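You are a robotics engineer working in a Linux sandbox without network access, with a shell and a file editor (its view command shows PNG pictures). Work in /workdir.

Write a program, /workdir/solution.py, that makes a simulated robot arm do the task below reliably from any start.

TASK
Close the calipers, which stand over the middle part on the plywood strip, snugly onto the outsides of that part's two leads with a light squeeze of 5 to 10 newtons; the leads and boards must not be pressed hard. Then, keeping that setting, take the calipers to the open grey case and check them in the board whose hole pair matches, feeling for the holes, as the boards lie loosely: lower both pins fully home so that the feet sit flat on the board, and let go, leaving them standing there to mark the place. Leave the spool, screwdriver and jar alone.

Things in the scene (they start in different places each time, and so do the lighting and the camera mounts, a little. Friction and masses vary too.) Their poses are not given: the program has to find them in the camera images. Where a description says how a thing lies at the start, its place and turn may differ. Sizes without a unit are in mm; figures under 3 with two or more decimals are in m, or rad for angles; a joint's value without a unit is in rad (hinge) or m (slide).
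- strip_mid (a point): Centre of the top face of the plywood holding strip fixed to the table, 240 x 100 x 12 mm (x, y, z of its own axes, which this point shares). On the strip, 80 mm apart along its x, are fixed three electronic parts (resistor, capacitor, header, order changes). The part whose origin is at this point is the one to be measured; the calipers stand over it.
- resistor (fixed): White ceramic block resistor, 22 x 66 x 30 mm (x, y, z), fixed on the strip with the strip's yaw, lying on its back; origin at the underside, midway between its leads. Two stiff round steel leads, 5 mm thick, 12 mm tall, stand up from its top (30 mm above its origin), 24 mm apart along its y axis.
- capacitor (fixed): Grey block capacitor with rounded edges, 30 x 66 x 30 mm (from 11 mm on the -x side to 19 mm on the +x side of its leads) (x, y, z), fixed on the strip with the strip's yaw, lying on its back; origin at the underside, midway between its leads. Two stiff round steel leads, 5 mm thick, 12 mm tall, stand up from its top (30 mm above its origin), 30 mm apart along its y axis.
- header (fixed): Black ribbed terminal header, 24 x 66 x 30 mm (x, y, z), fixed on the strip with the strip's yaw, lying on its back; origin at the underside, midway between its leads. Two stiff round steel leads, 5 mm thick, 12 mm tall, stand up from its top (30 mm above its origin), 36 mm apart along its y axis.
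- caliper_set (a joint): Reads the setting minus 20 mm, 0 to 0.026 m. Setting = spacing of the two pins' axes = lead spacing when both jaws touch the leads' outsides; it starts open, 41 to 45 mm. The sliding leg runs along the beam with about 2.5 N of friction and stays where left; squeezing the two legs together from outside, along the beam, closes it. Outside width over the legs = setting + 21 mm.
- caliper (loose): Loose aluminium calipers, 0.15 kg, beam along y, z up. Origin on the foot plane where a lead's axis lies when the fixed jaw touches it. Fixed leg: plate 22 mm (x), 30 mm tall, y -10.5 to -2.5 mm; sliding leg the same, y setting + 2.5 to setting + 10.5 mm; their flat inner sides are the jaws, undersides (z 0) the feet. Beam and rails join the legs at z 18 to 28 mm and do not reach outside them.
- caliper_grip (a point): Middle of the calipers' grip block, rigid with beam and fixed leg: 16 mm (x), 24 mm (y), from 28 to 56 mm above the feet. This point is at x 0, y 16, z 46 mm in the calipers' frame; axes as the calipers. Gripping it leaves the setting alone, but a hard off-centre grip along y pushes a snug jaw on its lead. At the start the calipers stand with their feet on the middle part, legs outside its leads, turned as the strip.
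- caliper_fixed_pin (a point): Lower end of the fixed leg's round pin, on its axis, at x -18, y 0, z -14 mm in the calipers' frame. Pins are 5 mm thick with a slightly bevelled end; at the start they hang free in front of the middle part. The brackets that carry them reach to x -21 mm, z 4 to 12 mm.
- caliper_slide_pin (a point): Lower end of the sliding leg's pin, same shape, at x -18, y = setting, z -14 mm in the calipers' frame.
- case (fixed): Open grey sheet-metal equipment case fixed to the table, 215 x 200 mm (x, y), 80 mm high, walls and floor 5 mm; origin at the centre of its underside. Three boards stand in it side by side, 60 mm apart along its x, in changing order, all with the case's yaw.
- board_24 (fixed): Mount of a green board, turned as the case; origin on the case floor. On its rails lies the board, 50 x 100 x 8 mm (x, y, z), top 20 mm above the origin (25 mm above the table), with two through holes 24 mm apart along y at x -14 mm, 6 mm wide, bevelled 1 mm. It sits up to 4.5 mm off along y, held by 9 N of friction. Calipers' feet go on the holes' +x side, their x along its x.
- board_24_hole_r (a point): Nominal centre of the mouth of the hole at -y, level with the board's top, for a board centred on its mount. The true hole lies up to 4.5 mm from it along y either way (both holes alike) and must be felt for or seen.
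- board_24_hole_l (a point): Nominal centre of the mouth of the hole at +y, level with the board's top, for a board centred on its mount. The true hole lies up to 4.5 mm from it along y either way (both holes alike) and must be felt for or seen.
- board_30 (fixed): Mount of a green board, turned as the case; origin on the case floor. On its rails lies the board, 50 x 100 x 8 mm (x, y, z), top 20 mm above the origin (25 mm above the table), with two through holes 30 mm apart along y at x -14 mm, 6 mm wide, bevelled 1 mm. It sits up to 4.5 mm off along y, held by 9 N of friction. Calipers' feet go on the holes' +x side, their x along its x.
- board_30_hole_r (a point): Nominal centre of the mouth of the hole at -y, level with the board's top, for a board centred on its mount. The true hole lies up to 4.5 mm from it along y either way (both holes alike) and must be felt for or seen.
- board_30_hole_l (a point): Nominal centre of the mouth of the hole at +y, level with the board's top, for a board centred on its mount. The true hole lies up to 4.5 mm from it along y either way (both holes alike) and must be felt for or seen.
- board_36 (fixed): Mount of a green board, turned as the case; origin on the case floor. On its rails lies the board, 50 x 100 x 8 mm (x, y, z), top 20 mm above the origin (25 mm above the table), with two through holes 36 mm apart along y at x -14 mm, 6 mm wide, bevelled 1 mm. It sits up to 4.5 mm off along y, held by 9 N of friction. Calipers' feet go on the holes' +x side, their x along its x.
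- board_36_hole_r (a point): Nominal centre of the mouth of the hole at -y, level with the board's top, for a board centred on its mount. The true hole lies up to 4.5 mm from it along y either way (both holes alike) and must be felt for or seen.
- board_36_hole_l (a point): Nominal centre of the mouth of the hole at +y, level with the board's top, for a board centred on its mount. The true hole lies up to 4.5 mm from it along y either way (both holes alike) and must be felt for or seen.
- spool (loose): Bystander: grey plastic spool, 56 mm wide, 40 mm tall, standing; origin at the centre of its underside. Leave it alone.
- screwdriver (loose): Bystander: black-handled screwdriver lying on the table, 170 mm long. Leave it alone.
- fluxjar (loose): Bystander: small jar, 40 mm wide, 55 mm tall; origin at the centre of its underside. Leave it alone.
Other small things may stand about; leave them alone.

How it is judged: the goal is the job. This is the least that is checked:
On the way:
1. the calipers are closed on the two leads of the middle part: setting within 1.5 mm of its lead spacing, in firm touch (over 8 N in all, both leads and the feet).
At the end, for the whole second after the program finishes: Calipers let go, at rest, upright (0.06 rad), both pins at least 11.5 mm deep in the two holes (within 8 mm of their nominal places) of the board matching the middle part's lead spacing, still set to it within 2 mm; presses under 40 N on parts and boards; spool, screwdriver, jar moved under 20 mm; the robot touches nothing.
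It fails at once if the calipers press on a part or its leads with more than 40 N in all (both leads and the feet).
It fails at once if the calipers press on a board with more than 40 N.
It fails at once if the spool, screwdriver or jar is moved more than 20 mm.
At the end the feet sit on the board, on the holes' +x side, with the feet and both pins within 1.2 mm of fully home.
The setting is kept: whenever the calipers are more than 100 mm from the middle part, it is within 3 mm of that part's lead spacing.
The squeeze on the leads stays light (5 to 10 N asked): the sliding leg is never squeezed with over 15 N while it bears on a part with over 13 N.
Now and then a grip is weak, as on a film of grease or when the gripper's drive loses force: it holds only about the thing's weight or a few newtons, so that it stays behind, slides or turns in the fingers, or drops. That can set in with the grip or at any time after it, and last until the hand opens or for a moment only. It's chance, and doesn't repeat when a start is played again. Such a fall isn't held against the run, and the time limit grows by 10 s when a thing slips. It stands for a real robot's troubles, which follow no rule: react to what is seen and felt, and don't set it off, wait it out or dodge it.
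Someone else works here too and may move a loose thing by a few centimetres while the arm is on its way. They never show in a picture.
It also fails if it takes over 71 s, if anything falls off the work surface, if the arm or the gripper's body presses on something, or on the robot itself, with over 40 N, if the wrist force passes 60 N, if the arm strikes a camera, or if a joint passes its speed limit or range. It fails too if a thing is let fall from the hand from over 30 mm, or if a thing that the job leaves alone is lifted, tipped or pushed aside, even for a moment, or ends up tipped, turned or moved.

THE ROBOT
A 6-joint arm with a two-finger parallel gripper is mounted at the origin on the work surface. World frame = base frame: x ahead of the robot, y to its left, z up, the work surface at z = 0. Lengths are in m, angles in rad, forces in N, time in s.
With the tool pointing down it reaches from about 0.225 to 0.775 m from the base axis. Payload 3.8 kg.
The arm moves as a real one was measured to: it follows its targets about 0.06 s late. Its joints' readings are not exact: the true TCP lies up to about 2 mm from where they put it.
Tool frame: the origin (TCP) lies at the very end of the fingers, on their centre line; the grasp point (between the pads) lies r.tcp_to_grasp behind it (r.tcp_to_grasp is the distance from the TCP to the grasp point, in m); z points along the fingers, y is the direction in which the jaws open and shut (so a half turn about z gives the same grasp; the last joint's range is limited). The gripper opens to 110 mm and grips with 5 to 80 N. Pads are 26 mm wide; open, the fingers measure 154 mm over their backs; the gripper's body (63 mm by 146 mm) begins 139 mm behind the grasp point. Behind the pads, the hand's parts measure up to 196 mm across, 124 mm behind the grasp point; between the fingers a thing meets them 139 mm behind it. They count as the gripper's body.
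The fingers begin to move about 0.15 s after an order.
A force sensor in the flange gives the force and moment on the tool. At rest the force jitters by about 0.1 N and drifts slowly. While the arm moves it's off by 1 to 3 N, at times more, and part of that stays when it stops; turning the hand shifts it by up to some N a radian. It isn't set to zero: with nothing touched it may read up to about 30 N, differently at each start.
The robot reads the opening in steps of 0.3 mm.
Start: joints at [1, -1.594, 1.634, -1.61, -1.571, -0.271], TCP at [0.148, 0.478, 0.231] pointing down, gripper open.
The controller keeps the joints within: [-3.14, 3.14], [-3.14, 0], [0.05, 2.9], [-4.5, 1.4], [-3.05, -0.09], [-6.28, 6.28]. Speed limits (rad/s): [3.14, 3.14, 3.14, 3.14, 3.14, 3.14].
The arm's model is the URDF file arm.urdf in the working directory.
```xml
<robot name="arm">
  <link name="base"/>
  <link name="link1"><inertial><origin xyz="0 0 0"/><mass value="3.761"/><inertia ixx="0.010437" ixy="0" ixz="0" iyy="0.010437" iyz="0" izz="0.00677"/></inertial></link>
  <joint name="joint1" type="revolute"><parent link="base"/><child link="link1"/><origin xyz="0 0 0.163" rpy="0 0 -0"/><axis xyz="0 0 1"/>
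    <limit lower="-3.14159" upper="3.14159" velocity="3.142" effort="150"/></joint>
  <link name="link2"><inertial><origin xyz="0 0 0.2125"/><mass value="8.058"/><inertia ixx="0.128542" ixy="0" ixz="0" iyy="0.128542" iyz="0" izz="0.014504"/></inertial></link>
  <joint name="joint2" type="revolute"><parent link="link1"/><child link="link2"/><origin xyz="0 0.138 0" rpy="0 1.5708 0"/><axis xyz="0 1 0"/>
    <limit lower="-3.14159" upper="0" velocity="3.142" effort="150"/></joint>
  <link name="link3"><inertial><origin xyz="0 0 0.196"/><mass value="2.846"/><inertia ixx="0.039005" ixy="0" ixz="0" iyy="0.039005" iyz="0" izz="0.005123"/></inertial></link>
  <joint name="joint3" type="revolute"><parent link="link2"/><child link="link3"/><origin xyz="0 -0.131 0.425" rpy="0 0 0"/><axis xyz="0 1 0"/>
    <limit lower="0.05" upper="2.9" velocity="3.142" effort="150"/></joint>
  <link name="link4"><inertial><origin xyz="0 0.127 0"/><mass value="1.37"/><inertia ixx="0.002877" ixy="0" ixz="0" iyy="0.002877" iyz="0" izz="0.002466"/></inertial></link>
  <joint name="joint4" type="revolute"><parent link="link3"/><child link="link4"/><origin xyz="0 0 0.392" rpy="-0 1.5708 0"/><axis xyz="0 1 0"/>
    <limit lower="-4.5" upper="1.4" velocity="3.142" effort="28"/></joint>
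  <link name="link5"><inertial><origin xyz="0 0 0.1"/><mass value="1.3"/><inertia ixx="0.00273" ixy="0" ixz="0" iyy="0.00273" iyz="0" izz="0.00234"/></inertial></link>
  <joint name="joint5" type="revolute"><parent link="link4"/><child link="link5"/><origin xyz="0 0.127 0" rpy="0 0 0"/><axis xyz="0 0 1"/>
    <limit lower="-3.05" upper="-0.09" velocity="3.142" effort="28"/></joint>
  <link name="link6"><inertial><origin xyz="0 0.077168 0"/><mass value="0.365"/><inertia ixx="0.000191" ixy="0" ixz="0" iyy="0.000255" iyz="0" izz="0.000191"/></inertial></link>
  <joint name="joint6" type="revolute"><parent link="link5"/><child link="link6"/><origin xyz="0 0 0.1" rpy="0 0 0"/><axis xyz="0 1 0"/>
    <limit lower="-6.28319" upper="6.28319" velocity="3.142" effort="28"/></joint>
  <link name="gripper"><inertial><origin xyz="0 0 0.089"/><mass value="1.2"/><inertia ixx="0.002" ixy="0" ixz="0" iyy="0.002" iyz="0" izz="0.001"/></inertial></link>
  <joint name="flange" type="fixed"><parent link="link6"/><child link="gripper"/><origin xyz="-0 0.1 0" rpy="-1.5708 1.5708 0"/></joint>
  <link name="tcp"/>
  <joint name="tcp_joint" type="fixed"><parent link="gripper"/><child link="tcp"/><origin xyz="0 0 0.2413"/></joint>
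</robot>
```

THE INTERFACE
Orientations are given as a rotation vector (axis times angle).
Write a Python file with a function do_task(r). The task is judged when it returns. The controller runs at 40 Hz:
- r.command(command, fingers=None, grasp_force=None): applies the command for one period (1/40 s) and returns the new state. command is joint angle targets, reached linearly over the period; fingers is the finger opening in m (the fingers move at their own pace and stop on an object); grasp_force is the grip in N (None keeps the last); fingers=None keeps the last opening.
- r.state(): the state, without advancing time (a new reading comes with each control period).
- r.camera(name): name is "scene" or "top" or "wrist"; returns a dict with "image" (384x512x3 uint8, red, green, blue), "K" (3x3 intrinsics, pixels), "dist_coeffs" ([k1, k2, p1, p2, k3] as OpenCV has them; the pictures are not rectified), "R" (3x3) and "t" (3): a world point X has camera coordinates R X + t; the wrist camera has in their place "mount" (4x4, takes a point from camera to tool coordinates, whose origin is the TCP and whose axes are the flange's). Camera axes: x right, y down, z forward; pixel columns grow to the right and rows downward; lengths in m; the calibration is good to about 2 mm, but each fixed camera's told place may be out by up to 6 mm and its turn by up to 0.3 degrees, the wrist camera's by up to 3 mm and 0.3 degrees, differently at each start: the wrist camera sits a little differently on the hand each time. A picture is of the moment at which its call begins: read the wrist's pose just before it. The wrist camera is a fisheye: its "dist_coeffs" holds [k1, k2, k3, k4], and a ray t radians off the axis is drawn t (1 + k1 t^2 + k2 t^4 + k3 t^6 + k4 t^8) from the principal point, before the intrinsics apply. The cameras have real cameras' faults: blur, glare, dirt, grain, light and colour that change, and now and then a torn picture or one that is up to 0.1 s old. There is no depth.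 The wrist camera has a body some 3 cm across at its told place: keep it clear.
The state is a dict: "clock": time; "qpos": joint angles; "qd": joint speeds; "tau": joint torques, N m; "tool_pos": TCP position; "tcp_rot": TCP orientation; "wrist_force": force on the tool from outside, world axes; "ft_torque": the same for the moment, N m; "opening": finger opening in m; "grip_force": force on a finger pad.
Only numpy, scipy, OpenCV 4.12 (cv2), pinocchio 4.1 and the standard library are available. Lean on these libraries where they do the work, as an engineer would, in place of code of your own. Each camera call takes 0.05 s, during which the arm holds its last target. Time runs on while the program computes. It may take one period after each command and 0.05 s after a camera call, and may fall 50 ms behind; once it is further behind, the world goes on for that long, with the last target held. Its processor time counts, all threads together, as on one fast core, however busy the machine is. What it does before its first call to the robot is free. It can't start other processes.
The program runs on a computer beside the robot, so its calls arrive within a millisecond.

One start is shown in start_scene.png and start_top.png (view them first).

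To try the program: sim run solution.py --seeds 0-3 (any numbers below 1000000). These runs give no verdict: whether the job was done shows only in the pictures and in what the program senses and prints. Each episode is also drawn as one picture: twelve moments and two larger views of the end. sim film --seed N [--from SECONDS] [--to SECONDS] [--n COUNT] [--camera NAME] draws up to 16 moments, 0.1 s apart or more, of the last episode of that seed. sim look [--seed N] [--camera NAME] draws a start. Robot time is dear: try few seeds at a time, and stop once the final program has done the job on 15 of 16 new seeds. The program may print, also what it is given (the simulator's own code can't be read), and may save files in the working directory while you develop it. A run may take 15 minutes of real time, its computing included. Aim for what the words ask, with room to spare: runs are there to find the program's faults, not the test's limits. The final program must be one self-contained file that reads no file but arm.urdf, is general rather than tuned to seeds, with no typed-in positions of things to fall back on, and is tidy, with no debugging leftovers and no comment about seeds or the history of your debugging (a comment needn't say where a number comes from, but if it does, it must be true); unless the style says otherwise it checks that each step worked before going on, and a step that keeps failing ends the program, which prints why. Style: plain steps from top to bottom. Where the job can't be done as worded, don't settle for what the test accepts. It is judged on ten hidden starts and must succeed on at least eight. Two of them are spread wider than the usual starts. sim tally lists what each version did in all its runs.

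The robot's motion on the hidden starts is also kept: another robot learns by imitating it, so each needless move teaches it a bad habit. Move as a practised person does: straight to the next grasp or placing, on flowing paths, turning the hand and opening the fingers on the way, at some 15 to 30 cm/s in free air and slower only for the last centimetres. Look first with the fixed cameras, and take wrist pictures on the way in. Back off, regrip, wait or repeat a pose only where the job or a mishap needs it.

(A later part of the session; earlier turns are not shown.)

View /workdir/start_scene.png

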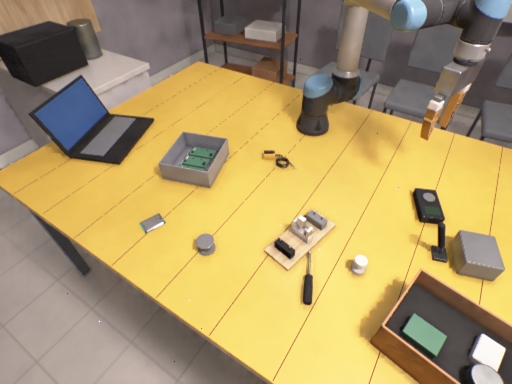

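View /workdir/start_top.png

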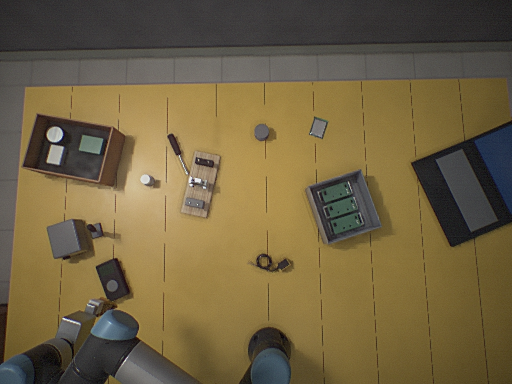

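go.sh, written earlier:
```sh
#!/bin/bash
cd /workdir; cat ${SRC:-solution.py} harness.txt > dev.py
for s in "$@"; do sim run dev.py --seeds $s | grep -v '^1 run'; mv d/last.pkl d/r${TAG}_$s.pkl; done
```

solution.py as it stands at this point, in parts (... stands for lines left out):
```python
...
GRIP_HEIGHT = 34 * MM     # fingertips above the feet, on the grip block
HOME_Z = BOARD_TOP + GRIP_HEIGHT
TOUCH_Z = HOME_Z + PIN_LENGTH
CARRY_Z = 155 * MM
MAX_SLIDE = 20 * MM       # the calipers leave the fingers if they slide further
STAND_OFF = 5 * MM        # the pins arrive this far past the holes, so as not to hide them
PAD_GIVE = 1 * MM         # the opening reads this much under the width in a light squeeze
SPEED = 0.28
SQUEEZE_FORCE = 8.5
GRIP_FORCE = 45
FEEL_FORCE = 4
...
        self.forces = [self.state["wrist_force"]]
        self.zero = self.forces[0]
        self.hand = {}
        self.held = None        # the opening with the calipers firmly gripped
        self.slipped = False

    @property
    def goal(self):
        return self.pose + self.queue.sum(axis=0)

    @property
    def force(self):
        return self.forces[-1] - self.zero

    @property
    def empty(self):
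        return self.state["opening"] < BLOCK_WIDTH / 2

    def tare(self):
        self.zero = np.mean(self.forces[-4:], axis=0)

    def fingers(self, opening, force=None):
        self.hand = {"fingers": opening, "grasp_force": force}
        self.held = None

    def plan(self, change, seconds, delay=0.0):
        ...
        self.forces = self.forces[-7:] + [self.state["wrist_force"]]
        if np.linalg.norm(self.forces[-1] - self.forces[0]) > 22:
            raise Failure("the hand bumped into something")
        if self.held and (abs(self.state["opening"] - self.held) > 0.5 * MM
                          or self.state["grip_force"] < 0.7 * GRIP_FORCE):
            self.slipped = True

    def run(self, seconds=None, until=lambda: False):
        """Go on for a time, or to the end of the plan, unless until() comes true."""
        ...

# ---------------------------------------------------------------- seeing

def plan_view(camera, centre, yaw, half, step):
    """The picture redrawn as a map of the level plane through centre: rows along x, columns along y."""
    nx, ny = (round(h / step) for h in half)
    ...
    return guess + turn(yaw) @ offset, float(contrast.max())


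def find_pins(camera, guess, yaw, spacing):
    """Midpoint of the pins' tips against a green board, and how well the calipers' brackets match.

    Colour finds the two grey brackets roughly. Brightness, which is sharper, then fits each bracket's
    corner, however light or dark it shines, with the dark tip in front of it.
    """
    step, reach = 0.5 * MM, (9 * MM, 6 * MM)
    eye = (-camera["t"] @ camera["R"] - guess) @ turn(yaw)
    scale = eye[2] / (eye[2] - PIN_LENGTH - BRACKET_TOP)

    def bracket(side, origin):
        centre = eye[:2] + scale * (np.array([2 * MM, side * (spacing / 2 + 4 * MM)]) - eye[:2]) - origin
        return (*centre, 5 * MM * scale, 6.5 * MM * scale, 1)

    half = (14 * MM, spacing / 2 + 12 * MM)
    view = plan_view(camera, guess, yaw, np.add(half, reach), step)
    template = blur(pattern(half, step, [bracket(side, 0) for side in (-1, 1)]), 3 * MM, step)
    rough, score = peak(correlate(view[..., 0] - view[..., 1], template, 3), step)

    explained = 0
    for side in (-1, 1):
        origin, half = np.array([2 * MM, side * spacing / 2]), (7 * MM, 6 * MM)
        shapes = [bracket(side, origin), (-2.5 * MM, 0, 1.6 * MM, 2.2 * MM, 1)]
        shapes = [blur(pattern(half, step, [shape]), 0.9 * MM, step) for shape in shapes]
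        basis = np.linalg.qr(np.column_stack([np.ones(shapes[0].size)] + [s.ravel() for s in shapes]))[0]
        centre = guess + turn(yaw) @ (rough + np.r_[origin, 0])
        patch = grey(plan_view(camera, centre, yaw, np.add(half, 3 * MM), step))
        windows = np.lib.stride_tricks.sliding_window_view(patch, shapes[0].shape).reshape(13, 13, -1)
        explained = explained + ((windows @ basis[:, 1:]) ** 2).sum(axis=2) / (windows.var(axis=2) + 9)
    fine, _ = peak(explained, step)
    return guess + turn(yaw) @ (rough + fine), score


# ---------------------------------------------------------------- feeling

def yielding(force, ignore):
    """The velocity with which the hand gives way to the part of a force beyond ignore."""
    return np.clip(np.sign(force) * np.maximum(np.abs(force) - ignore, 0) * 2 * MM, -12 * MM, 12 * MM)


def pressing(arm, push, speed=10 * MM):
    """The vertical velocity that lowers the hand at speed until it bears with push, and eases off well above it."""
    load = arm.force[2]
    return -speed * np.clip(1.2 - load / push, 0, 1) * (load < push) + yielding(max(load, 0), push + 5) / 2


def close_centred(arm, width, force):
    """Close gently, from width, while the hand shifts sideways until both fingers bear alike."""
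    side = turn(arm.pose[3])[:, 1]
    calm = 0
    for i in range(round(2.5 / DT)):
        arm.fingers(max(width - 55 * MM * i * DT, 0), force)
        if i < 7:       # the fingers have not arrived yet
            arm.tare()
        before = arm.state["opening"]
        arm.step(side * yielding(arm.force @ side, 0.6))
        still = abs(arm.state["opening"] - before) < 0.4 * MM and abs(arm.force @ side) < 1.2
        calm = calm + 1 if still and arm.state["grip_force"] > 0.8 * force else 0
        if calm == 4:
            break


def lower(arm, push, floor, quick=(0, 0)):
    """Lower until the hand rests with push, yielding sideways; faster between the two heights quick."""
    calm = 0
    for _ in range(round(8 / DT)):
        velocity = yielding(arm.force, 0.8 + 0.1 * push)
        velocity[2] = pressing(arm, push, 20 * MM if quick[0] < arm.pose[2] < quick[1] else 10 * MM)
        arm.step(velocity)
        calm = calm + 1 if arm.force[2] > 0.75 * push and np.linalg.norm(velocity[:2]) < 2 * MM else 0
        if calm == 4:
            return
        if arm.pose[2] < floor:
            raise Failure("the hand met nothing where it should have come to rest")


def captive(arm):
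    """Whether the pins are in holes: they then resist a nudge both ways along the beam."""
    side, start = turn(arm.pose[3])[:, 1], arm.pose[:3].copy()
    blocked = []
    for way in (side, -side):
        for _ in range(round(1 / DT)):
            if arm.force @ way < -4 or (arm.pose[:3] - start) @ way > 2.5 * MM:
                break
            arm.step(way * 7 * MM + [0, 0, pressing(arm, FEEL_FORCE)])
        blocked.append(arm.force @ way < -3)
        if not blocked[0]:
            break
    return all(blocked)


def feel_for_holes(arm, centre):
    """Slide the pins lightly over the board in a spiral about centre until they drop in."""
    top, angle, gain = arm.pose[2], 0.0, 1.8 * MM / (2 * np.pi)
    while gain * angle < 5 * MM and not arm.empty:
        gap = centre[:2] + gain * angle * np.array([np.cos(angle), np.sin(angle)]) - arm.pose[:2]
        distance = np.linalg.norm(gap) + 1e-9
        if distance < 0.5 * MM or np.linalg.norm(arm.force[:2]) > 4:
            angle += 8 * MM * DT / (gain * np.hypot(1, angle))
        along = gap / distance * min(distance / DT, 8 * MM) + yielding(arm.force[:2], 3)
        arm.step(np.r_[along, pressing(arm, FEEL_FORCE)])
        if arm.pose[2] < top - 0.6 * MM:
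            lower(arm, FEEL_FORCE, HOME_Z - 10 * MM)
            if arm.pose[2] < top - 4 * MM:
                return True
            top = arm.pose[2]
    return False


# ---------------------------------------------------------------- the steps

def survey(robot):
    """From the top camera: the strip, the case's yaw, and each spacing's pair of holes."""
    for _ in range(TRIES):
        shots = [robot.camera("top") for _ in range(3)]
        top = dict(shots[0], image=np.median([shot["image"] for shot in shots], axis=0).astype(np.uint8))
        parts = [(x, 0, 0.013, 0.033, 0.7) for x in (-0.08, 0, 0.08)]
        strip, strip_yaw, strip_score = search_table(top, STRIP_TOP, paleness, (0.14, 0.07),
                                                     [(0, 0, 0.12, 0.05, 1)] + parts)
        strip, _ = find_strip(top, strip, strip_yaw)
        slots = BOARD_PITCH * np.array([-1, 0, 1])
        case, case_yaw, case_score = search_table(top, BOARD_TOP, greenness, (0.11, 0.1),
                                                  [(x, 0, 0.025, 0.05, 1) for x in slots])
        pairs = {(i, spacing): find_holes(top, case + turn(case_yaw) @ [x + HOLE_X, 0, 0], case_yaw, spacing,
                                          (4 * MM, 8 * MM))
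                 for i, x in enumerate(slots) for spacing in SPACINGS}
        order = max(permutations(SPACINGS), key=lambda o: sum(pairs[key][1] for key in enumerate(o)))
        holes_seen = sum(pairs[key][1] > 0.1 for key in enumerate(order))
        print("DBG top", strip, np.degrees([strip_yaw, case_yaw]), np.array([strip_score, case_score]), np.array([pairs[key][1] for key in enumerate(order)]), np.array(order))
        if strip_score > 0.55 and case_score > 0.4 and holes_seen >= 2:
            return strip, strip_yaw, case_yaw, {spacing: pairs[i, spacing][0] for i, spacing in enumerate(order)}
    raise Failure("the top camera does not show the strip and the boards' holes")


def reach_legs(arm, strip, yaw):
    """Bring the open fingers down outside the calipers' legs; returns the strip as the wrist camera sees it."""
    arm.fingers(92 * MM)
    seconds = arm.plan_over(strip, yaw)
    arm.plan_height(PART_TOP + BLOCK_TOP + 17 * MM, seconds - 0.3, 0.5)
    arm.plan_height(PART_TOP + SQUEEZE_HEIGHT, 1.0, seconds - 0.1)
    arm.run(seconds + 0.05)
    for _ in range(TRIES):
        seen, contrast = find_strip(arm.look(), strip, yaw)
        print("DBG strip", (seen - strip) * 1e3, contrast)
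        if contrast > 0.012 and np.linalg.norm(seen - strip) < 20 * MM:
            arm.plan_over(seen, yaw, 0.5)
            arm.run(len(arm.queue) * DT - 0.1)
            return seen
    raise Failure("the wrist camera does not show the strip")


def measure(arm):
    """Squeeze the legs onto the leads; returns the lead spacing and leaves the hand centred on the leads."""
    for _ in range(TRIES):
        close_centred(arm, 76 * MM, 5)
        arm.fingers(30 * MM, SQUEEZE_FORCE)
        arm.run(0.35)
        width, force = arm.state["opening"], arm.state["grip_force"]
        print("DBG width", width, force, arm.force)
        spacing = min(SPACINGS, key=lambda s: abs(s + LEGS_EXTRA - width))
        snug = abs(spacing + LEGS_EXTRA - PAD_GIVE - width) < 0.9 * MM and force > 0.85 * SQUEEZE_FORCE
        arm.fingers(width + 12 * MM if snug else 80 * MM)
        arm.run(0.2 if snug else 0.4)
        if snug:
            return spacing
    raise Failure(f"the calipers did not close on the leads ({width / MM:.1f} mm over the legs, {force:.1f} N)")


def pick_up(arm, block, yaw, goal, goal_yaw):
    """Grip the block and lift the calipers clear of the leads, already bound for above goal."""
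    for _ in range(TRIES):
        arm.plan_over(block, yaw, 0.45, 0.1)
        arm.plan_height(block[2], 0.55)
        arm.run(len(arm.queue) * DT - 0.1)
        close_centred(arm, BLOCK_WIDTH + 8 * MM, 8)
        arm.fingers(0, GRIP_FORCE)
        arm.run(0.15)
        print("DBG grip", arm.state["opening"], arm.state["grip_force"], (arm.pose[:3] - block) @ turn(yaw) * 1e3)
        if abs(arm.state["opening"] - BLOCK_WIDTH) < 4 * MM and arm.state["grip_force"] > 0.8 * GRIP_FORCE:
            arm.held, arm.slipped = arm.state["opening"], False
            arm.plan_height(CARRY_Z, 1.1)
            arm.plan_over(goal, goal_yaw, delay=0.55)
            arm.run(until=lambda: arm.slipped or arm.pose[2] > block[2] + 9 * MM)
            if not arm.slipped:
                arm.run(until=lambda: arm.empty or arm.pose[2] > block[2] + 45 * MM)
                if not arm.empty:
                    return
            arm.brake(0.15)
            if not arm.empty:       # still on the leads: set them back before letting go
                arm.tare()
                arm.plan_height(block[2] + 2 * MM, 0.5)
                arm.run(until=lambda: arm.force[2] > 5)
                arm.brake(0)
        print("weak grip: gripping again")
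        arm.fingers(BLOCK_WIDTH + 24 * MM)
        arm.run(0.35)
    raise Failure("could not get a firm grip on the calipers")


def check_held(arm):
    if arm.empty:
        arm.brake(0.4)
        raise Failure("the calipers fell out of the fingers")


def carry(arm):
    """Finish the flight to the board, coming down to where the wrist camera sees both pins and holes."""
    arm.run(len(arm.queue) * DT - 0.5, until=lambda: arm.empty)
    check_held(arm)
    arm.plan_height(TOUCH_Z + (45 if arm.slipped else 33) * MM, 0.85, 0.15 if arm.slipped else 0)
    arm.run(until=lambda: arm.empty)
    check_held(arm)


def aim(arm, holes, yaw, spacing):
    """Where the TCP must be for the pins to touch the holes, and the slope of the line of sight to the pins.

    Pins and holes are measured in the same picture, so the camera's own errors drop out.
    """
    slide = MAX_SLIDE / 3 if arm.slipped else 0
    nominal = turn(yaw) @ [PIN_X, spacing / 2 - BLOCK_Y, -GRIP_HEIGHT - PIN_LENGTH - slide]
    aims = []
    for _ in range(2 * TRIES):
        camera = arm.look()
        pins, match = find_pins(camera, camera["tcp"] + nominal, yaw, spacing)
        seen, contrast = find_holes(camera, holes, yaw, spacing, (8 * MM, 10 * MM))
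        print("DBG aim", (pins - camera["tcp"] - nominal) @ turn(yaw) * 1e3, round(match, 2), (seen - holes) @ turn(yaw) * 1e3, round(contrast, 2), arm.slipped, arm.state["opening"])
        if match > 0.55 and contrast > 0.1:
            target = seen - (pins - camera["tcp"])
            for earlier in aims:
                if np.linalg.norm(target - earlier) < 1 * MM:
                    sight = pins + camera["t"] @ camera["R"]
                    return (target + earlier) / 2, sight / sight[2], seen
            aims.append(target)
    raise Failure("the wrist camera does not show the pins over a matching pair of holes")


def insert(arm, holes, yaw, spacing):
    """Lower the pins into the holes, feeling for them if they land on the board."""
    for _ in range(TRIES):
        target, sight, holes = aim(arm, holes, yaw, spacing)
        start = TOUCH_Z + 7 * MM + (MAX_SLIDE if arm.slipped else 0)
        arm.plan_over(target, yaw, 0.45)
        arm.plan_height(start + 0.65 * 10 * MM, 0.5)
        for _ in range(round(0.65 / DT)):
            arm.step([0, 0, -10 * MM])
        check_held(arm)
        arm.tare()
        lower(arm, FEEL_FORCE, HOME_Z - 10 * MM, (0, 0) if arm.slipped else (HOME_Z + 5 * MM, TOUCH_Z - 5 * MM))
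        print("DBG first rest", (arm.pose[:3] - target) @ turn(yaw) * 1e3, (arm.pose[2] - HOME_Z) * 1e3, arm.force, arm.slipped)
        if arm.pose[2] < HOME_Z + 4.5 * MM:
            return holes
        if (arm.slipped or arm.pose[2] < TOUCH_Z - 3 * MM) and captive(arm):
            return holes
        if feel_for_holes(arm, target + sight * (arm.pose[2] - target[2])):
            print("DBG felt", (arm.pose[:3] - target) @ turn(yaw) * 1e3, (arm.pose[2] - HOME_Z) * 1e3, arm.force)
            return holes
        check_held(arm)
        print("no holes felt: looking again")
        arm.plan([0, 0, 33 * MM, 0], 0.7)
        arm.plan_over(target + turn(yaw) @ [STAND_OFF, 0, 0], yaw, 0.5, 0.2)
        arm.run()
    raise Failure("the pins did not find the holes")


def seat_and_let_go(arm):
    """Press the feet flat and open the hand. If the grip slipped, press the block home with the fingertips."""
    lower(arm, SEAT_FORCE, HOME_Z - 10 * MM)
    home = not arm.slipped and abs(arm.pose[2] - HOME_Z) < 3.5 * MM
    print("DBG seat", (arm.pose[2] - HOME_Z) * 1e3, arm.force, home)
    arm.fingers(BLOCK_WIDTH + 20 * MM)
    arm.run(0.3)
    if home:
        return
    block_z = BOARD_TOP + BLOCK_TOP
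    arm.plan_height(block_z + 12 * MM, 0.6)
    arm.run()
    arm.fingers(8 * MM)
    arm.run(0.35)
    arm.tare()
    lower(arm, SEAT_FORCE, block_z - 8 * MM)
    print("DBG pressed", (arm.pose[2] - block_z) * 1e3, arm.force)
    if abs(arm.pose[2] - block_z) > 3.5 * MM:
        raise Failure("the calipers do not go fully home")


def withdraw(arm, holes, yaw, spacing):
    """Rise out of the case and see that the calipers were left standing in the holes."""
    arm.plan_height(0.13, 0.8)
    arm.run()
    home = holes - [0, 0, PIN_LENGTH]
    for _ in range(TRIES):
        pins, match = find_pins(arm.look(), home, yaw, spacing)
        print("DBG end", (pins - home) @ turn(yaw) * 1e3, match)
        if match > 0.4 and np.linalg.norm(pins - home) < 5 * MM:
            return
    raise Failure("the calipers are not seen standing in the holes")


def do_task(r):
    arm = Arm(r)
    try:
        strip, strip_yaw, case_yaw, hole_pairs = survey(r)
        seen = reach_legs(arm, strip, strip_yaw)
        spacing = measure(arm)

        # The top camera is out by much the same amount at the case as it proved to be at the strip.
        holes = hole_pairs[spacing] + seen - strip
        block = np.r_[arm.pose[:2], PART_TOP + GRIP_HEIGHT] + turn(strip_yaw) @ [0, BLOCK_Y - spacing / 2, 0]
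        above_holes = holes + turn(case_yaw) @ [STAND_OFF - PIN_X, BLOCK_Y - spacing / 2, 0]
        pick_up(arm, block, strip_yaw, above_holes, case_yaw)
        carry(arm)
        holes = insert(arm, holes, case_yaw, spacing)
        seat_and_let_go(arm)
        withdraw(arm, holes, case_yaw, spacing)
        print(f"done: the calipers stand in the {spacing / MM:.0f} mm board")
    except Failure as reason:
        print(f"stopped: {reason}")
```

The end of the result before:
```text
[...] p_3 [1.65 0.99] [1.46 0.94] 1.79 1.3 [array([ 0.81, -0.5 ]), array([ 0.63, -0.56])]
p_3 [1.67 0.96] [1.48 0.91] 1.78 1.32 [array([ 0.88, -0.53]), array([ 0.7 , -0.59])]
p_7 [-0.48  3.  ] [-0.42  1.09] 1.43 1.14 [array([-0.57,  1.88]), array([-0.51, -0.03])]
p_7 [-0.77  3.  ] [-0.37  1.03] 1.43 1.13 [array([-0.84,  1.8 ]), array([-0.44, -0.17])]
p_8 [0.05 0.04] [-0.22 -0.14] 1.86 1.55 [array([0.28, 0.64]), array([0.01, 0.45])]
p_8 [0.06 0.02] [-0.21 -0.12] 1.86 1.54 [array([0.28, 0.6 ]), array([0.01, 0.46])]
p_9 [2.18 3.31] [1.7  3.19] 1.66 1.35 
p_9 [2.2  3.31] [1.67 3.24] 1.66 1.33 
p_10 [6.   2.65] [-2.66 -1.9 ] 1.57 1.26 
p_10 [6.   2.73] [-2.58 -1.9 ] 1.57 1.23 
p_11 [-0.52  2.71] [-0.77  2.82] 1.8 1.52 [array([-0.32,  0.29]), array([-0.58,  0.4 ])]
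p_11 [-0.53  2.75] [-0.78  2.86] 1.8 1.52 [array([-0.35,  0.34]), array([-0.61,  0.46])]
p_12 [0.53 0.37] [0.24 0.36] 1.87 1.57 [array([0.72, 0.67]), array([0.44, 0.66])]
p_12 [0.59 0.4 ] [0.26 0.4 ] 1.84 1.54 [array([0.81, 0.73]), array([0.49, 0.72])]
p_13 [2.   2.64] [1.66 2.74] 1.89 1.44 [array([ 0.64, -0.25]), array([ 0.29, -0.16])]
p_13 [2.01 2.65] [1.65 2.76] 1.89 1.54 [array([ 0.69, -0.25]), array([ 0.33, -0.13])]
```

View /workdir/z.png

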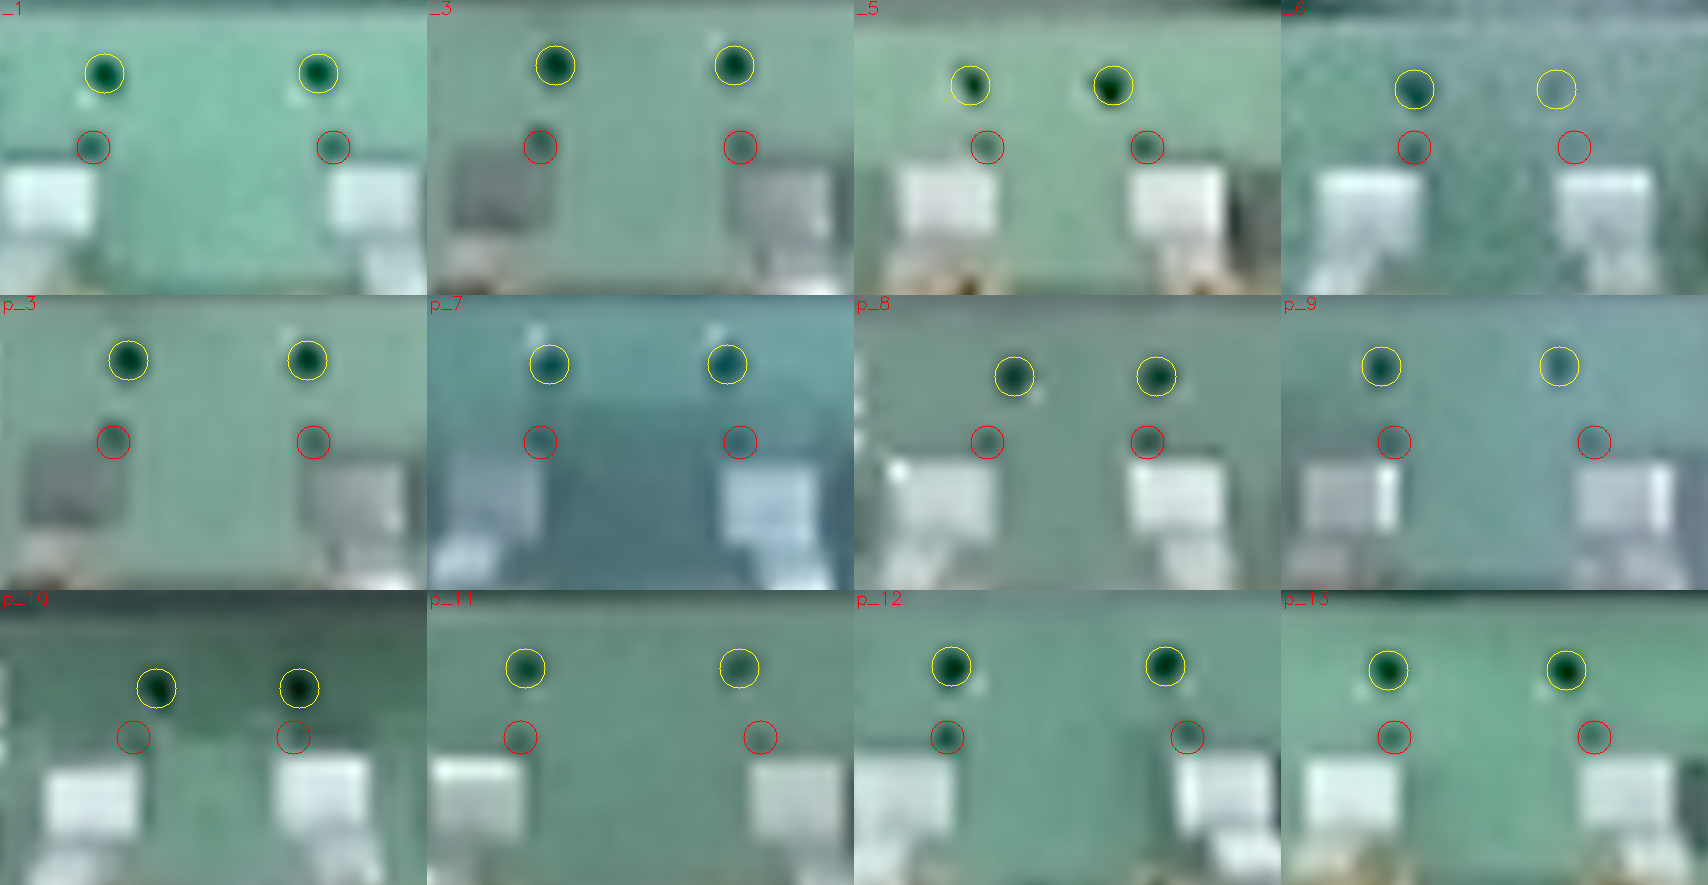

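```bash
cd /workdir; cp solution.py v2.py; python3 - <<'E'
s=open('solution.py').read()
a=s.index('def find_pins')
s=s[:a]+'''def find_pins(camera, guess, yaw, spacing):
    """Midpoint of the pins' tips against a green board, and how well the picture fits (up to about 2).

    Each pin shows as a dark tip in front of its bracket, which is greyer than the board and may shine
    lighter or darker than it.
    """
    step, half, reach = 0.5 * MM, (8.5 * MM, 9 * MM), (10 * MM, 5 * MM)
    eye = (eye_of(camera) - guess) @ turn(yaw)
    scale = eye[2] / (eye[2] - PIN_LENGTH - BRACKET_TOP)    # the brackets are nearer the camera than the tips
    scores = 0
    for side in (-1, 1):
        window = np.array([4 * MM, side * (spacing / 2 + 2 * MM), 0])
        top = eye + scale * (np.array([2 * MM, side * (spacing / 2 + 4 * MM), 0]) - eye) - window
        bracket = pattern(half, step, [(top[0], top[1], 5 * MM * scale, 6.5 * MM * scale, 1)])
        tip = pattern(half, step, [(-4.5 * MM, -side * 2 * MM, 1.6 * MM, 2.2 * MM, -1)])
        bracket, tip = (blur(shape - shape.mean(), 0.9 * MM, step) for shape in (bracket, tip))
        tip -= bracket * (bracket * tip).sum() / (bracket * bracket).sum()
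        view = plan_view(camera, guess + turn(yaw) @ window, yaw, np.add(half, reach), step)
        scores += (correlate(grey(view), bracket, 3) ** 2
                   + 2 * np.maximum(correlate(grey(view), tip, 3), 0) ** 2
                   + correlate(view[..., 0] - view[..., 1], blur(bracket, 2.5 * MM, step), 2)) / 2
    offset, score = peak(scores, step)
    return guess + turn(yaw) @ offset, score


class Case:
    """What is known of the three boards, nearest the robot first: their holes' midpoints and spacings."""

    def __init__(self, centre, yaw):
        self.yaw = yaw
        self.holes = np.array([centre + self.along(i * BOARD_PITCH + HOLE_X) for i in (-1, 0, 1)])
        self.evidence = np.zeros((3, len(SPACINGS)))

    def along(self, x, y=0.0):
        return turn(self.yaw) @ [x, y, 0]

    def inspect(self, camera, board, reach, weight):
        """Look for a board's holes; returns their midpoint, or None if they do not show."""
        pairs = [find_holes(camera, self.holes[board], self.yaw, spacing, reach) for spacing in SPACINGS]
        self.evidence[board] += [weight * max(contrast, 0) for _, contrast in pairs]
        place, contrast = max(pairs, key=lambda pair: pair[1])
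        return place if contrast > 0.08 else None

    def board_with(self, spacing):
        order = max(permutations(range(3)), key=lambda kinds: self.evidence[range(3), kinds].sum())
        return order.index(SPACINGS.index(spacing))


# ---------------------------------------------------------------- feeling

def yielding(force, ignore):
    """The velocity with which the hand gives way to the part of a force beyond ignore."""
    return np.clip(np.sign(force) * np.maximum(np.abs(force) - ignore, 0) * 2 * MM, -12 * MM, 12 * MM)


def pressing(arm, push):
    """The vertical velocity that lowers the hand until it bears with push, and eases off well above that."""
    load = max(arm.force[2], 0)
    return -CREEP * min(1.2 - load / push, 1) if load < push else yielding(load, push + 5) / 2


def close_centred(arm, width, force):
    """Close gently, from width, while the hand shifts sideways until both fingers bear alike."""
    side = turn(arm.pose[3])[:, 1]
    calm = 0
    for i in range(round(2.5 / DT)):
        arm.fingers(max(width - 55 * MM * i * DT, 0), force)
        if i < 7:       # the fingers have not arrived yet
            arm.tare()
        before = arm.state["opening"]
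        arm.step(side * yielding(arm.force @ side, 0.6))
        still = abs(arm.state["opening"] - before) < 0.4 * MM and abs(arm.force @ side) < 1.2
        calm = calm + 1 if still and arm.state["grip_force"] > 0.7 * force else 0
        if calm == 4:
            break


def come_down(arm, point, z):
    """Move over point and down to z, ending at creeping speed with the force sensor freshly zeroed."""
    seconds = arm.plan_over(point, arm.pose[3], 0.45)
    arm.plan_height(z + CREEP * (seconds + 0.2), seconds + 0.05)
    for _ in range(round((seconds + 0.2) / DT)):
        arm.step([0, 0, -CREEP])
    arm.tare()


def lower(arm, push, only_if_firm=False):
    """Lower the calipers, yielding sideways, until they rest on something with push."""
    calm = 0
    for _ in range(round(6 / DT)):
        velocity = yielding(arm.force, 0.8 + 0.1 * push)
        velocity[2] = pressing(arm, push)
        arm.step(velocity)
        calm = calm + 1 if arm.force[2] > 0.75 * push and np.linalg.norm(velocity[:2]) < 2 * MM else 0
        if calm == 4 or (only_if_firm and not arm.firm):
            return
        if arm.pose[2] < HOME_Z - 10 * MM:
            raise Failure("the calipers met nothing where the board should be")


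def feel_for_holes(arm):
    """Slide the pins lightly over the board in a widening spiral until they drop."""
    centre, top = arm.pose[:2].copy(), arm.pose[2]
    angle, gain, speed = 0.0, 1.5 * MM / (2 * np.pi), 8 * MM
    for _ in range(round(8 / DT)):
        if gain * angle > 4.5 * MM or not arm.firm or arm.pose[2] < TOUCH_Z - 5 * MM:
            return
        gap = centre + gain * angle * np.array([np.cos(angle), np.sin(angle)]) - arm.pose[:2]
        distance = np.linalg.norm(gap) + 1e-9
        if distance < 0.5 * MM or np.linalg.norm(arm.force[:2]) > 4:
            angle += speed * DT / (gain * np.hypot(1, angle))
        slide = gap / distance * min(distance / DT, speed) + yielding(arm.force[:2], 3)
        arm.step(np.r_[slide, pressing(arm, FEEL_FORCE)])
        if arm.pose[2] < top - 0.6 * MM:
            lower(arm, FEEL_FORCE, only_if_firm=True)
            top = arm.pose[2]


def captive(arm):
    """Whether the pins are in holes: they then resist a nudge both ways along the beam."""
    side, start = turn(arm.pose[3])[:, 1], arm.pose[:3].copy()
    for way in (side, -side):
        while arm.force @ way > -4.5:
            if (arm.pose[:3] - start) @ way > 3 * MM:
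                return False
            arm.step(way * 8 * MM)
    arm.plan_over(start, arm.pose[3], 0.2)
    arm.run()
    return True


# ---------------------------------------------------------------- the steps

def survey(robot):
    """From the top camera: the strip's centre and yaw, and the case."""
    for _ in range(TRIES):
        shots = [robot.camera("top") for _ in range(3)]
        top = dict(shots[0], image=np.median([shot["image"] for shot in shots], axis=0).astype(np.uint8))
        strip_boxes = [(0, 0, 0.12, 0.05, 1)] + [(x, 0, 0.013, 0.033, 0.7) for x in (-0.08, 0, 0.08)]
        strip, strip_yaw, strip_score = search_table(top, STRIP_TOP, paleness, (0.14, 0.07), strip_boxes)
        board_boxes = [(i * BOARD_PITCH, 0, 0.025, 0.05, 1) for i in (-1, 0, 1)]
        centre, case_yaw, case_score = search_table(top, BOARD_TOP, greenness, (0.11, 0.1), board_boxes)
        if strip_score > 0.55 and case_score > 0.4:
            case = Case(centre, case_yaw)
            for board in range(3):
                place = case.inspect(top, board, (4 * MM, 8 * MM), weight=1)
                if place is not None:
                    case.holes[board] = place
            print("DBG top", strip, centre, np.degrees([strip_yaw, case_yaw]), np.array([strip_score, case_score]), case.evidence.max(axis=1))
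            return find_strip(top, strip, strip_yaw)[0], strip_yaw, case
    raise Failure("the top camera does not show the strip and the boards")


def reach_legs(arm, strip, yaw):
    """Bring the open fingers down outside the calipers' legs; returns the strip as the wrist camera sees it."""
    arm.fingers(92 * MM)
    seconds = arm.plan_over(strip, yaw)
    arm.plan_height(PART_TOP + BLOCK_TOP + 17 * MM, seconds - 0.3, 0.5)
    arm.plan_height(PART_TOP + SQUEEZE_HEIGHT, 1.0, seconds - 0.1)
    arm.run(seconds + 0.05)
    for _ in range(TRIES):
        seen, contrast = find_strip(arm.look(), strip, yaw)
        print("DBG strip", (seen - strip) * 1e3, contrast)
        if contrast > 0.012 and np.linalg.norm(seen - strip) < 20 * MM:
            arm.plan_over(seen, yaw, 0.5)
            arm.run(arm.time_left - 0.1)
            return seen
    raise Failure("the wrist camera does not show the strip")


def measure(arm):
    """Squeeze the legs onto the leads; returns the lead spacing and leaves the hand centred on the leads."""
    for _ in range(TRIES):
        close_centred(arm, 76 * MM, 5)
        arm.fingers(30 * MM, SQUEEZE_FORCE)
        arm.run(0.35)
        setting, force = arm.state["opening"] + PAD_GIVE - LEGS_EXTRA, arm.state["grip_force"]
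        print("DBG width", setting, force, arm.force)
        spacing = min(SPACINGS, key=lambda s: abs(s - setting))
        if abs(spacing - setting) < 0.9 * MM and force > 0.85 * SQUEEZE_FORCE:
            arm.fingers(spacing + LEGS_EXTRA + 11 * MM)
            arm.run(0.2)
            return spacing
        print("the squeeze was not snug: squeezing again")
        arm.fingers(80 * MM)
        arm.run(0.4)
    raise Failure(f"the calipers did not close on the leads (setting {setting / MM:.1f} mm at {force:.1f} N)")


def grip(arm, block):
    """Take the calipers by the grip block, centring the hand on it before gripping hard."""
    for _ in range(TRIES):
        arm.plan_over(block, arm.pose[3], 0.45, 0.1)
        arm.plan_height(block[2], 0.55)
        arm.run(arm.time_left - 0.1)
        close_centred(arm, BLOCK_WIDTH + 8 * MM, 8)
        arm.fingers(0, GRIP_FORCE)
        arm.run(0.15)
        arm.held = arm.state["opening"]
        print("DBG grip", arm.state["opening"], arm.state["grip_force"], (arm.pose[:3] - block) @ turn(arm.pose[3]) * 1e3)
        if abs(arm.held - BLOCK_WIDTH) < 4 * MM and arm.firm:
            return
        print("no firm grip: gripping again")
        let_go(arm)
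    raise Failure("could not get a firm grip on the calipers' block")


def let_go(arm):
    arm.fingers(BLOCK_WIDTH + 22 * MM)
    arm.run(0.3)


def pick_up(arm, block, height, goal, goal_yaw):
    """Grip the calipers and lift them clear, already bound for above goal."""
    for _ in range(TRIES):
        grip(arm, block)
        arm.plan_height(height, 1.1)
        arm.plan_over(goal, goal_yaw, delay=0.55)
        arm.run(until=lambda: not arm.firm or arm.pose[2] > block[2] + 9 * MM)
        if arm.firm:
            arm.run(until=lambda: arm.empty or arm.pose[2] > block[2] + 40 * MM)
            if not arm.empty:
                return
        print("the grip gave way at the lift: gripping again")
        arm.brake(0.15)
        if not arm.empty:       # set them back before letting go
            arm.tare()
            arm.plan_height(block[2] + 0.5 * MM, 0.5)
            arm.run(until=lambda: arm.force[2] > 5)
            arm.brake(0)
        let_go(arm)
    raise Failure("the calipers keep slipping at the lift")


def viewpoint(case, board, spacing):
    """Where the TCP holds the pins just past a board's holes, so that one picture shows both."""
    return case.holes[board] + case.along(STAND_OFF - PIN_X, BLOCK_Y - spacing / 2)


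def carry_to(arm, case, board, spacing, height):
    """Go on to a board's viewpoint, coming down as the flight ends."""
    goal = viewpoint(case, board, spacing)
    if arm.pose[2] < TOUCH_Z + 20 * MM and not arm.time_left:      # rise off the board first
        arm.plan_height(height, 0.8)
        arm.plan_over(goal, case.yaw, delay=0.5)
    elif np.linalg.norm(goal[:2] - arm.goal[:2]) > 1 * MM:
        arm.plan_over(goal, case.yaw)
    arm.run(arm.time_left - 0.5, until=lambda: arm.empty)
    if abs(height - arm.goal[2]) > 1 * MM:
        arm.plan_height(height, 0.85)
    arm.run(until=lambda: arm.empty)
    if arm.empty:
        arm.brake(0.4)
        raise Failure("the calipers fell out of the fingers")


def sight(arm, case, board, spacing, slide=0.0):
    """Measure a board's holes and the pins in the same pictures, so that the camera's own errors drop out.

    Updates the case and returns the pins' offset from the TCP. What no picture shows is left as expected.
    """
    expected = case.along(PIN_X, spacing / 2 - BLOCK_Y) - [0, 0, GRIP_HEIGHT + PIN_LENGTH + slide]
    holes, pins = [], []
    for _ in range(5):
        camera = arm.look()
        tips, fit = find_pins(camera, camera["tcp"] + expected, case.yaw, spacing)
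        if fit > 1:
            pins.append(tips - camera["tcp"])
        place = case.inspect(camera, board, (7 * MM, 10 * MM), weight=2)
        if place is not None:
            holes.append(place)
        print("DBG aim", (tips - camera["tcp"] - expected) @ turn(case.yaw) * 1e3, round(fit, 2), place is not None and (place - case.holes[board]) @ turn(case.yaw) * 1e3, case.evidence[board], arm.state["opening"])
        if all(len(seen) > 1 and np.linalg.norm(seen[-1] - seen[-2]) < 0.7 * MM for seen in (holes, pins)):
            break
    if holes:
        case.holes[board] = np.median(holes, axis=0)
    return np.median(pins, axis=0) if pins else expected


def lower_into(arm, target):
    """Lower the pins at target, feeling for the holes if they land on the board; returns whether they are in."""
    come_down(arm, target, TOUCH_Z + 5 * MM)
    if arm.firm:
        lower(arm, FEEL_FORCE, only_if_firm=True)
    print("DBG first rest", (arm.pose[:3] - target) @ turn(arm.pose[3]) * 1e3, (arm.pose[2] - HOME_Z) * 1e3, arm.force, arm.firm)
    if arm.firm and arm.pose[2] < HOME_Z + 4 * MM:
        return True
    feel_for_holes(arm)
    print("DBG felt", (arm.pose[:3] - target) @ turn(arm.pose[3]) * 1e3, (arm.pose[2] - HOME_Z) * 1e3, arm.force, arm.firm)
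    return captive(arm)


def regrip_on_edge(arm, case, spacing):
    """After a slip, stand the calipers on the nearest board, pins over its free edge, and take them afresh."""
    print("the calipers slipped in the fingers: setting them down to grip again")
    carry_to(arm, case, 0, spacing, LOOK_Z + MAX_SLIDE / 2)
    pins = sight(arm, case, 0, spacing, slide=MAX_SLIDE / 3)
    spot = case.holes[0] + case.along(-EDGE_REACH)
    arm.plan_over(spot - pins, case.yaw, 0.5)
    arm.run(0.3)
    come_down(arm, spot - pins, HOME_Z + MAX_SLIDE + 2 * MM)
    lower(arm, FEEL_FORCE)
    print("DBG parked", (arm.pose[2] - HOME_Z) * 1e3, arm.force)
    let_go(arm)
    across = (arm.pose[:3] - spot) @ case.along(0, 1)
    block = np.r_[(spot + case.along(-PIN_X, across))[:2], HOME_Z]
    pick_up(arm, block, LOOK_Z, viewpoint(case, case.board_with(spacing), spacing), case.yaw)


def insert(arm, case, spacing):
    """Carry the calipers to the matching board and put the pins in its holes; returns that board."""
    for _ in range(TRIES + 1):
        board = case.board_with(spacing)
        carry_to(arm, case, board, spacing, LOOK_Z)
        if arm.firm:
            pins = sight(arm, case, board, spacing)
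            if case.board_with(spacing) != board:
                print("seen from close, this board does not match: going to the one that does")
                continue
            if lower_into(arm, case.holes[board] - pins):
                return board
            print("the pins are not in the holes")
        if not arm.firm:
            regrip_on_edge(arm, case, spacing)
    raise Failure("the pins did not find the holes")


def seat(arm):
    """Press the feet flat on the board and let go."""
    for _ in range(TRIES):
        lower(arm, SEAT_FORCE)
        firm, height = arm.firm, arm.pose[2] - HOME_Z
        print("DBG seat", height * 1e3, arm.force, firm)
        if firm and height > 4 * MM:
            raise Failure(f"the calipers stick {height / MM:.1f} mm short of home")
        let_go(arm)
        if firm:
            return
        print("the calipers slipped in the fingers: gripping again to press them home")
        grip(arm, np.r_[arm.pose[:2], HOME_Z])
    raise Failure("the calipers keep slipping as they are pressed home")


def withdraw(arm, case, board, spacing):
    """Rise out of the case and see that the calipers were left standing in the holes."""
    arm.plan_height(0.13, 0.8)
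    arm.run()
    home = case.holes[board] - [0, 0, PIN_LENGTH]
    for _ in range(TRIES):
        pins, fit = find_pins(arm.look(), home, case.yaw, spacing)
        print("DBG end", (pins - home) @ turn(case.yaw) * 1e3, fit)
        if fit > 0.6 and np.linalg.norm(pins - home) < 4 * MM:
            return
    raise Failure("the calipers are not seen standing in the holes")


def do_task(r):
    arm = Arm(r)
    try:
        strip, strip_yaw, case = survey(r)
        seen = reach_legs(arm, strip, strip_yaw)
        case.holes += seen - strip      # the top camera is out by much the same at the case as at the strip
        spacing = measure(arm)
        block = np.r_[arm.pose[:2], PART_TOP + GRIP_HEIGHT] + turn(strip_yaw) @ [0, BLOCK_Y - spacing / 2, 0]
        pick_up(arm, block, CARRY_Z, viewpoint(case, case.board_with(spacing), spacing), case.yaw)
        board = insert(arm, case, spacing)
        seat(arm)
        withdraw(arm, case, board, spacing)
        print(f"done: the calipers stand in the {spacing / MM:.0f} mm board")
    except Failure as reason:
        print(f"stopped: {reason}")
'''
def rep(a,b):
    global s
    assert a in s,a
    s=s.replace(a,b)
rep('''        self.held = None        # the opening with the calipers firmly gripped
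        self.slipped = False
''','''        self.held = 0.0     # the opening when the calipers were gripped
''')
rep('''        self.hand = {"fingers": opening, "grasp_force": force}
        self.held = None
''','''        self.hand = {"fingers": opening, "grasp_force": force}
''')
rep('''        if self.held and (abs(self.state["opening"] - self.held) > 0.5 * MM
                          or self.state["grip_force"] < 0.7 * GRIP_FORCE):
            self.slipped = True
''','')
rep('''    @property
    def empty(self):''','''    @property
    def firm(self):
        """The pads are soft, so the opening changes when the calipers slide between them."""
        return abs(self.state["opening"] - self.held) < 0.5 * MM and self.state["grip_force"] > 0.92 * GRIP_FORCE

    @property
    def empty(self):''')
rep('''    @property
    def force(self):''','''    @property
    def time_left(self):
        return len(self.queue) * DT

    @property
    def force(self):''')
rep('''def plan_view(''','''def eye_of(camera):
    return -camera["t"] @ camera["R"]


def plan_view(''')
rep("CARRY_Z = 155 * MM\n","LOOK_Z = TOUCH_Z + 35 * MM\nCARRY_Z = 155 * MM\n")
rep("STAND_OFF = 5 * MM  ","STAND_OFF = 6 * MM  ")
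rep("SPEED = 0.28\n","EDGE_REACH = 18.5 * MM    # from the nearest board's holes to the free space between it and the case's wall\nSPEED = 0.28\nCREEP = 12 * MM\n")
open('solution.py','w').write(s)
E
./go.sh 2 4 6 9 10
```

```text
seed 2: ran (14.37 s)
  peaks (forces smoothed over 0.04 s; joint_speed as a share of its limit): {'wrist_N': 7.51, 'joint_speed': 0.48}
  printed:
    DBG top [0.5286 0.1907 0.012 ] [ 0.6259 -0.1511  0.025 ] [-16.3679  25.2633] [0.92   0.7905] [0.2226 0.3655 0.4089]
    DBG strip [-3.2547  2.6338  0.    ] 0.04971551522612572
    DBG width 0.023808 8.499086648225784 [ 0.7438 -0.3291  0.0977]
    DBG grip 0.021608 44.99929268960841 [-0. -0. -0.]
    DBG aim [-0.345   1.7483  0.    ] 1.38 [0.8053 1.8858 0.    ] [0.6116 0.     0.0218] 0.021608
    DBG aim [-0.1383  1.6327  0.    ] 1.35 [0.7795 1.8537 0.    ] [0.9964 0.     0.0218] 0.021608
    DBG first rest [ -0.0268   0.0497 -14.5713] -0.5713118533197878 [-1.561   0.8786 10.2988] True
    DBG seat -0.5713118533197878 [-0.8115  0.4936  8.1116] True
    DBG end [-0.1082  1.053   0.    ] 0.891394317150116
    done: the calipers stand in the 24 mm board
seed 2 drawn, picture: /workdir/pics/film_28_2.png
seed 4: ran (13.75 s)
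  peaks (forces smoothed over 0.04 s; joint_speed as a share of its limit): {'wrist_N': 7.95, 'joint_speed': 0.51}
  printed:
    DBG top [0.5081 0.2868 0.012 ] [ 0.5169 -0.1325  0.025 ] [-17.2123  26.6887] [0.9309 0.7822] [0.2125 0.5076 0.3524]
    DBG strip [0.7792 0.4477 0.    ] 0.054754406213760376
    DBG width 0.03594399999999999 8.485619409475476 [-0.2996 -0.5344  0.0849]
    DBG grip 0.021608 44.88438807777129 [0. 0. 0.]
    DBG aim [-0.5431  0.7326  0.    ] 1.82 [-0.1552 -3.1666  0.    ] [0.     0.002  1.5519] 0.021608
    DBG aim [-0.5214  0.7166  0.    ] 1.83 [-0.1544 -3.1615  0.    ] [0.     0.0217 2.7348] 0.021608
    DBG first rest [ -0.0566   0.0285 -14.6236] -0.6236276197916433 [-1.4922  0.9574  8.6196] True
    DBG seat -0.7616001523390523 [-1.5354  0.8984  8.2699] True
    DBG end [ 0.2808 -0.3717  0.    ] 1.6947399377822876
    done: the calipers stand in the 36 mm board
seed 4 drawn, picture: /workdir/pics/film_29_4.png
seed 6: ran (14.77 s)
  peaks (forces smoothed over 0.04 s; joint_speed as a share of its limit): {'wrist_N': 8.87, 'joint_speed': 0.54}
  printed:
    DBG top [0.5281 0.2815 0.012 ] [ 0.549  -0.1734  0.025 ] [-4.8724 -8.3389] [0.915  0.7403] [0.3487 0.5165 0.4181]
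    DBG strip [1.565  3.6491 0.    ] 0.042386602610349655
    DBG width 0.023808 8.500010099960491 [ 0.2188 -0.4389  0.0402]
    DBG grip 0.021608 44.999850016320124 [-0.  0.  0.]
    DBG aim [-1.0726  2.2605  0.    ] 1.57 [ 1.1358 -0.9011  0.    ] [0.6613 0.     0.1051] 0.021608
    DBG aim [-0.9877  2.0442  0.    ] 1.58 [ 1.0739 -0.5972  0.    ] [0.9362 0.     0.1387] 0.021608
    DBG first rest [ -0.5001   0.5561 -14.4491] -0.44905020177366667 [-0.7018  0.747   5.2008] True
    DBG seat -0.8763604744701781 [-2.2197  1.5777 10.4351] True
    DBG end [-0.3343 -0.0024  0.    ] 1.0329616069793701
    done: the calipers stand in the 24 mm board
seed 6 drawn, picture: /workdir/pics/film_30_6.png
seed 9: ran (14.86 s, 0.11 s of it while the program computed)
  peaks (forces smoothed over 0.04 s; joint_speed as a share of its limit): {'wrist_N': 7.46, 'joint_speed': 0.55}
  printed:
    DBG top [0.5663 0.2191 0.012 ] [ 0.6072 -0.1901  0.025 ] [11.1319 23.5185] [0.8949 0.7595] [0.3062 0.3233 0.2989]
    DBG strip [-9.0711  1.5783  0.    ] 0.04004081338644028
    DBG width 0.030024 8.499321201816201 [-0.0811 -0.3626  0.4123]
    DBG grip 0.021608 44.99923469033092 [ 0. -0. -0.]
    DBG aim [1.6572 3.2367 0.    ] 1.65 [ 1.107  -1.1381  0.    ] [0.     0.8843 0.    ] 0.021608
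    DBG aim [1.6805 3.2937 0.    ] 1.66 [ 1.1291 -1.1811  0.    ] [0.     1.4542 0.    ] 0.021608
    DBG first rest [  0.0875   0.1552 -14.6886] -0.6886458085472724 [0.177  1.5248 8.0007] True
    DBG seat -0.8100496934409298 [-0.2726  1.9548  8.9849] True
    DBG end [-0.7184 -0.2878  0.    ] 1.473421573638916
    done: the calipers stand in the 30 mm board
seed 9 drawn, picture: /workdir/pics/film_31_9.png
seed 10: ran (13.92 s)
  peaks (forces smoothed over 0.04 s; joint_speed as a share of its limit): {'wrist_N': 9.95, 'joint_speed': 0.47}
  printed:
    DBG top [0.5449 0.1273 0.012 ] [ 0.5495 -0.1083  0.025 ] [-14.0822  -9.1071] [0.935  0.7819] [0.2806 0.4276 0.3668]
    DBG strip [ 0.7765 -2.3438  0.    ] 0.05081220716238022
    DBG width 0.023808 8.479300886392593 [-0.6255  0.5565  0.1987]
    DBG grip 0.021608 44.86528623994673 [ 0.      0.0239 -0.    ]
    DBG aim [-2.6916 -1.8802  0.    ] 1.66 [ 0.692  -1.2766  0.    ] [1.4274 0.     0.0097] 0.021608
    DBG aim [-2.7086 -1.8438  0.    ] 1.67 [ 0.7214 -1.2978  0.    ] [2.5882 0.     0.0097] 0.021608
    DBG first rest [ -0.5207   0.0415 -14.3937] -0.3937414898456046 [-0.3332  0.2472  5.1782] True
    DBG seat -0.8248202295236053 [-2.4596  1.7663 12.5237] True
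    DBG end [ 0.0447 -0.5215  0.    ] 1.2384945154190063
    done: the calipers stand in the 24 mm board
seed 10 drawn, picture: /workdir/pics/film_32_10.png
```

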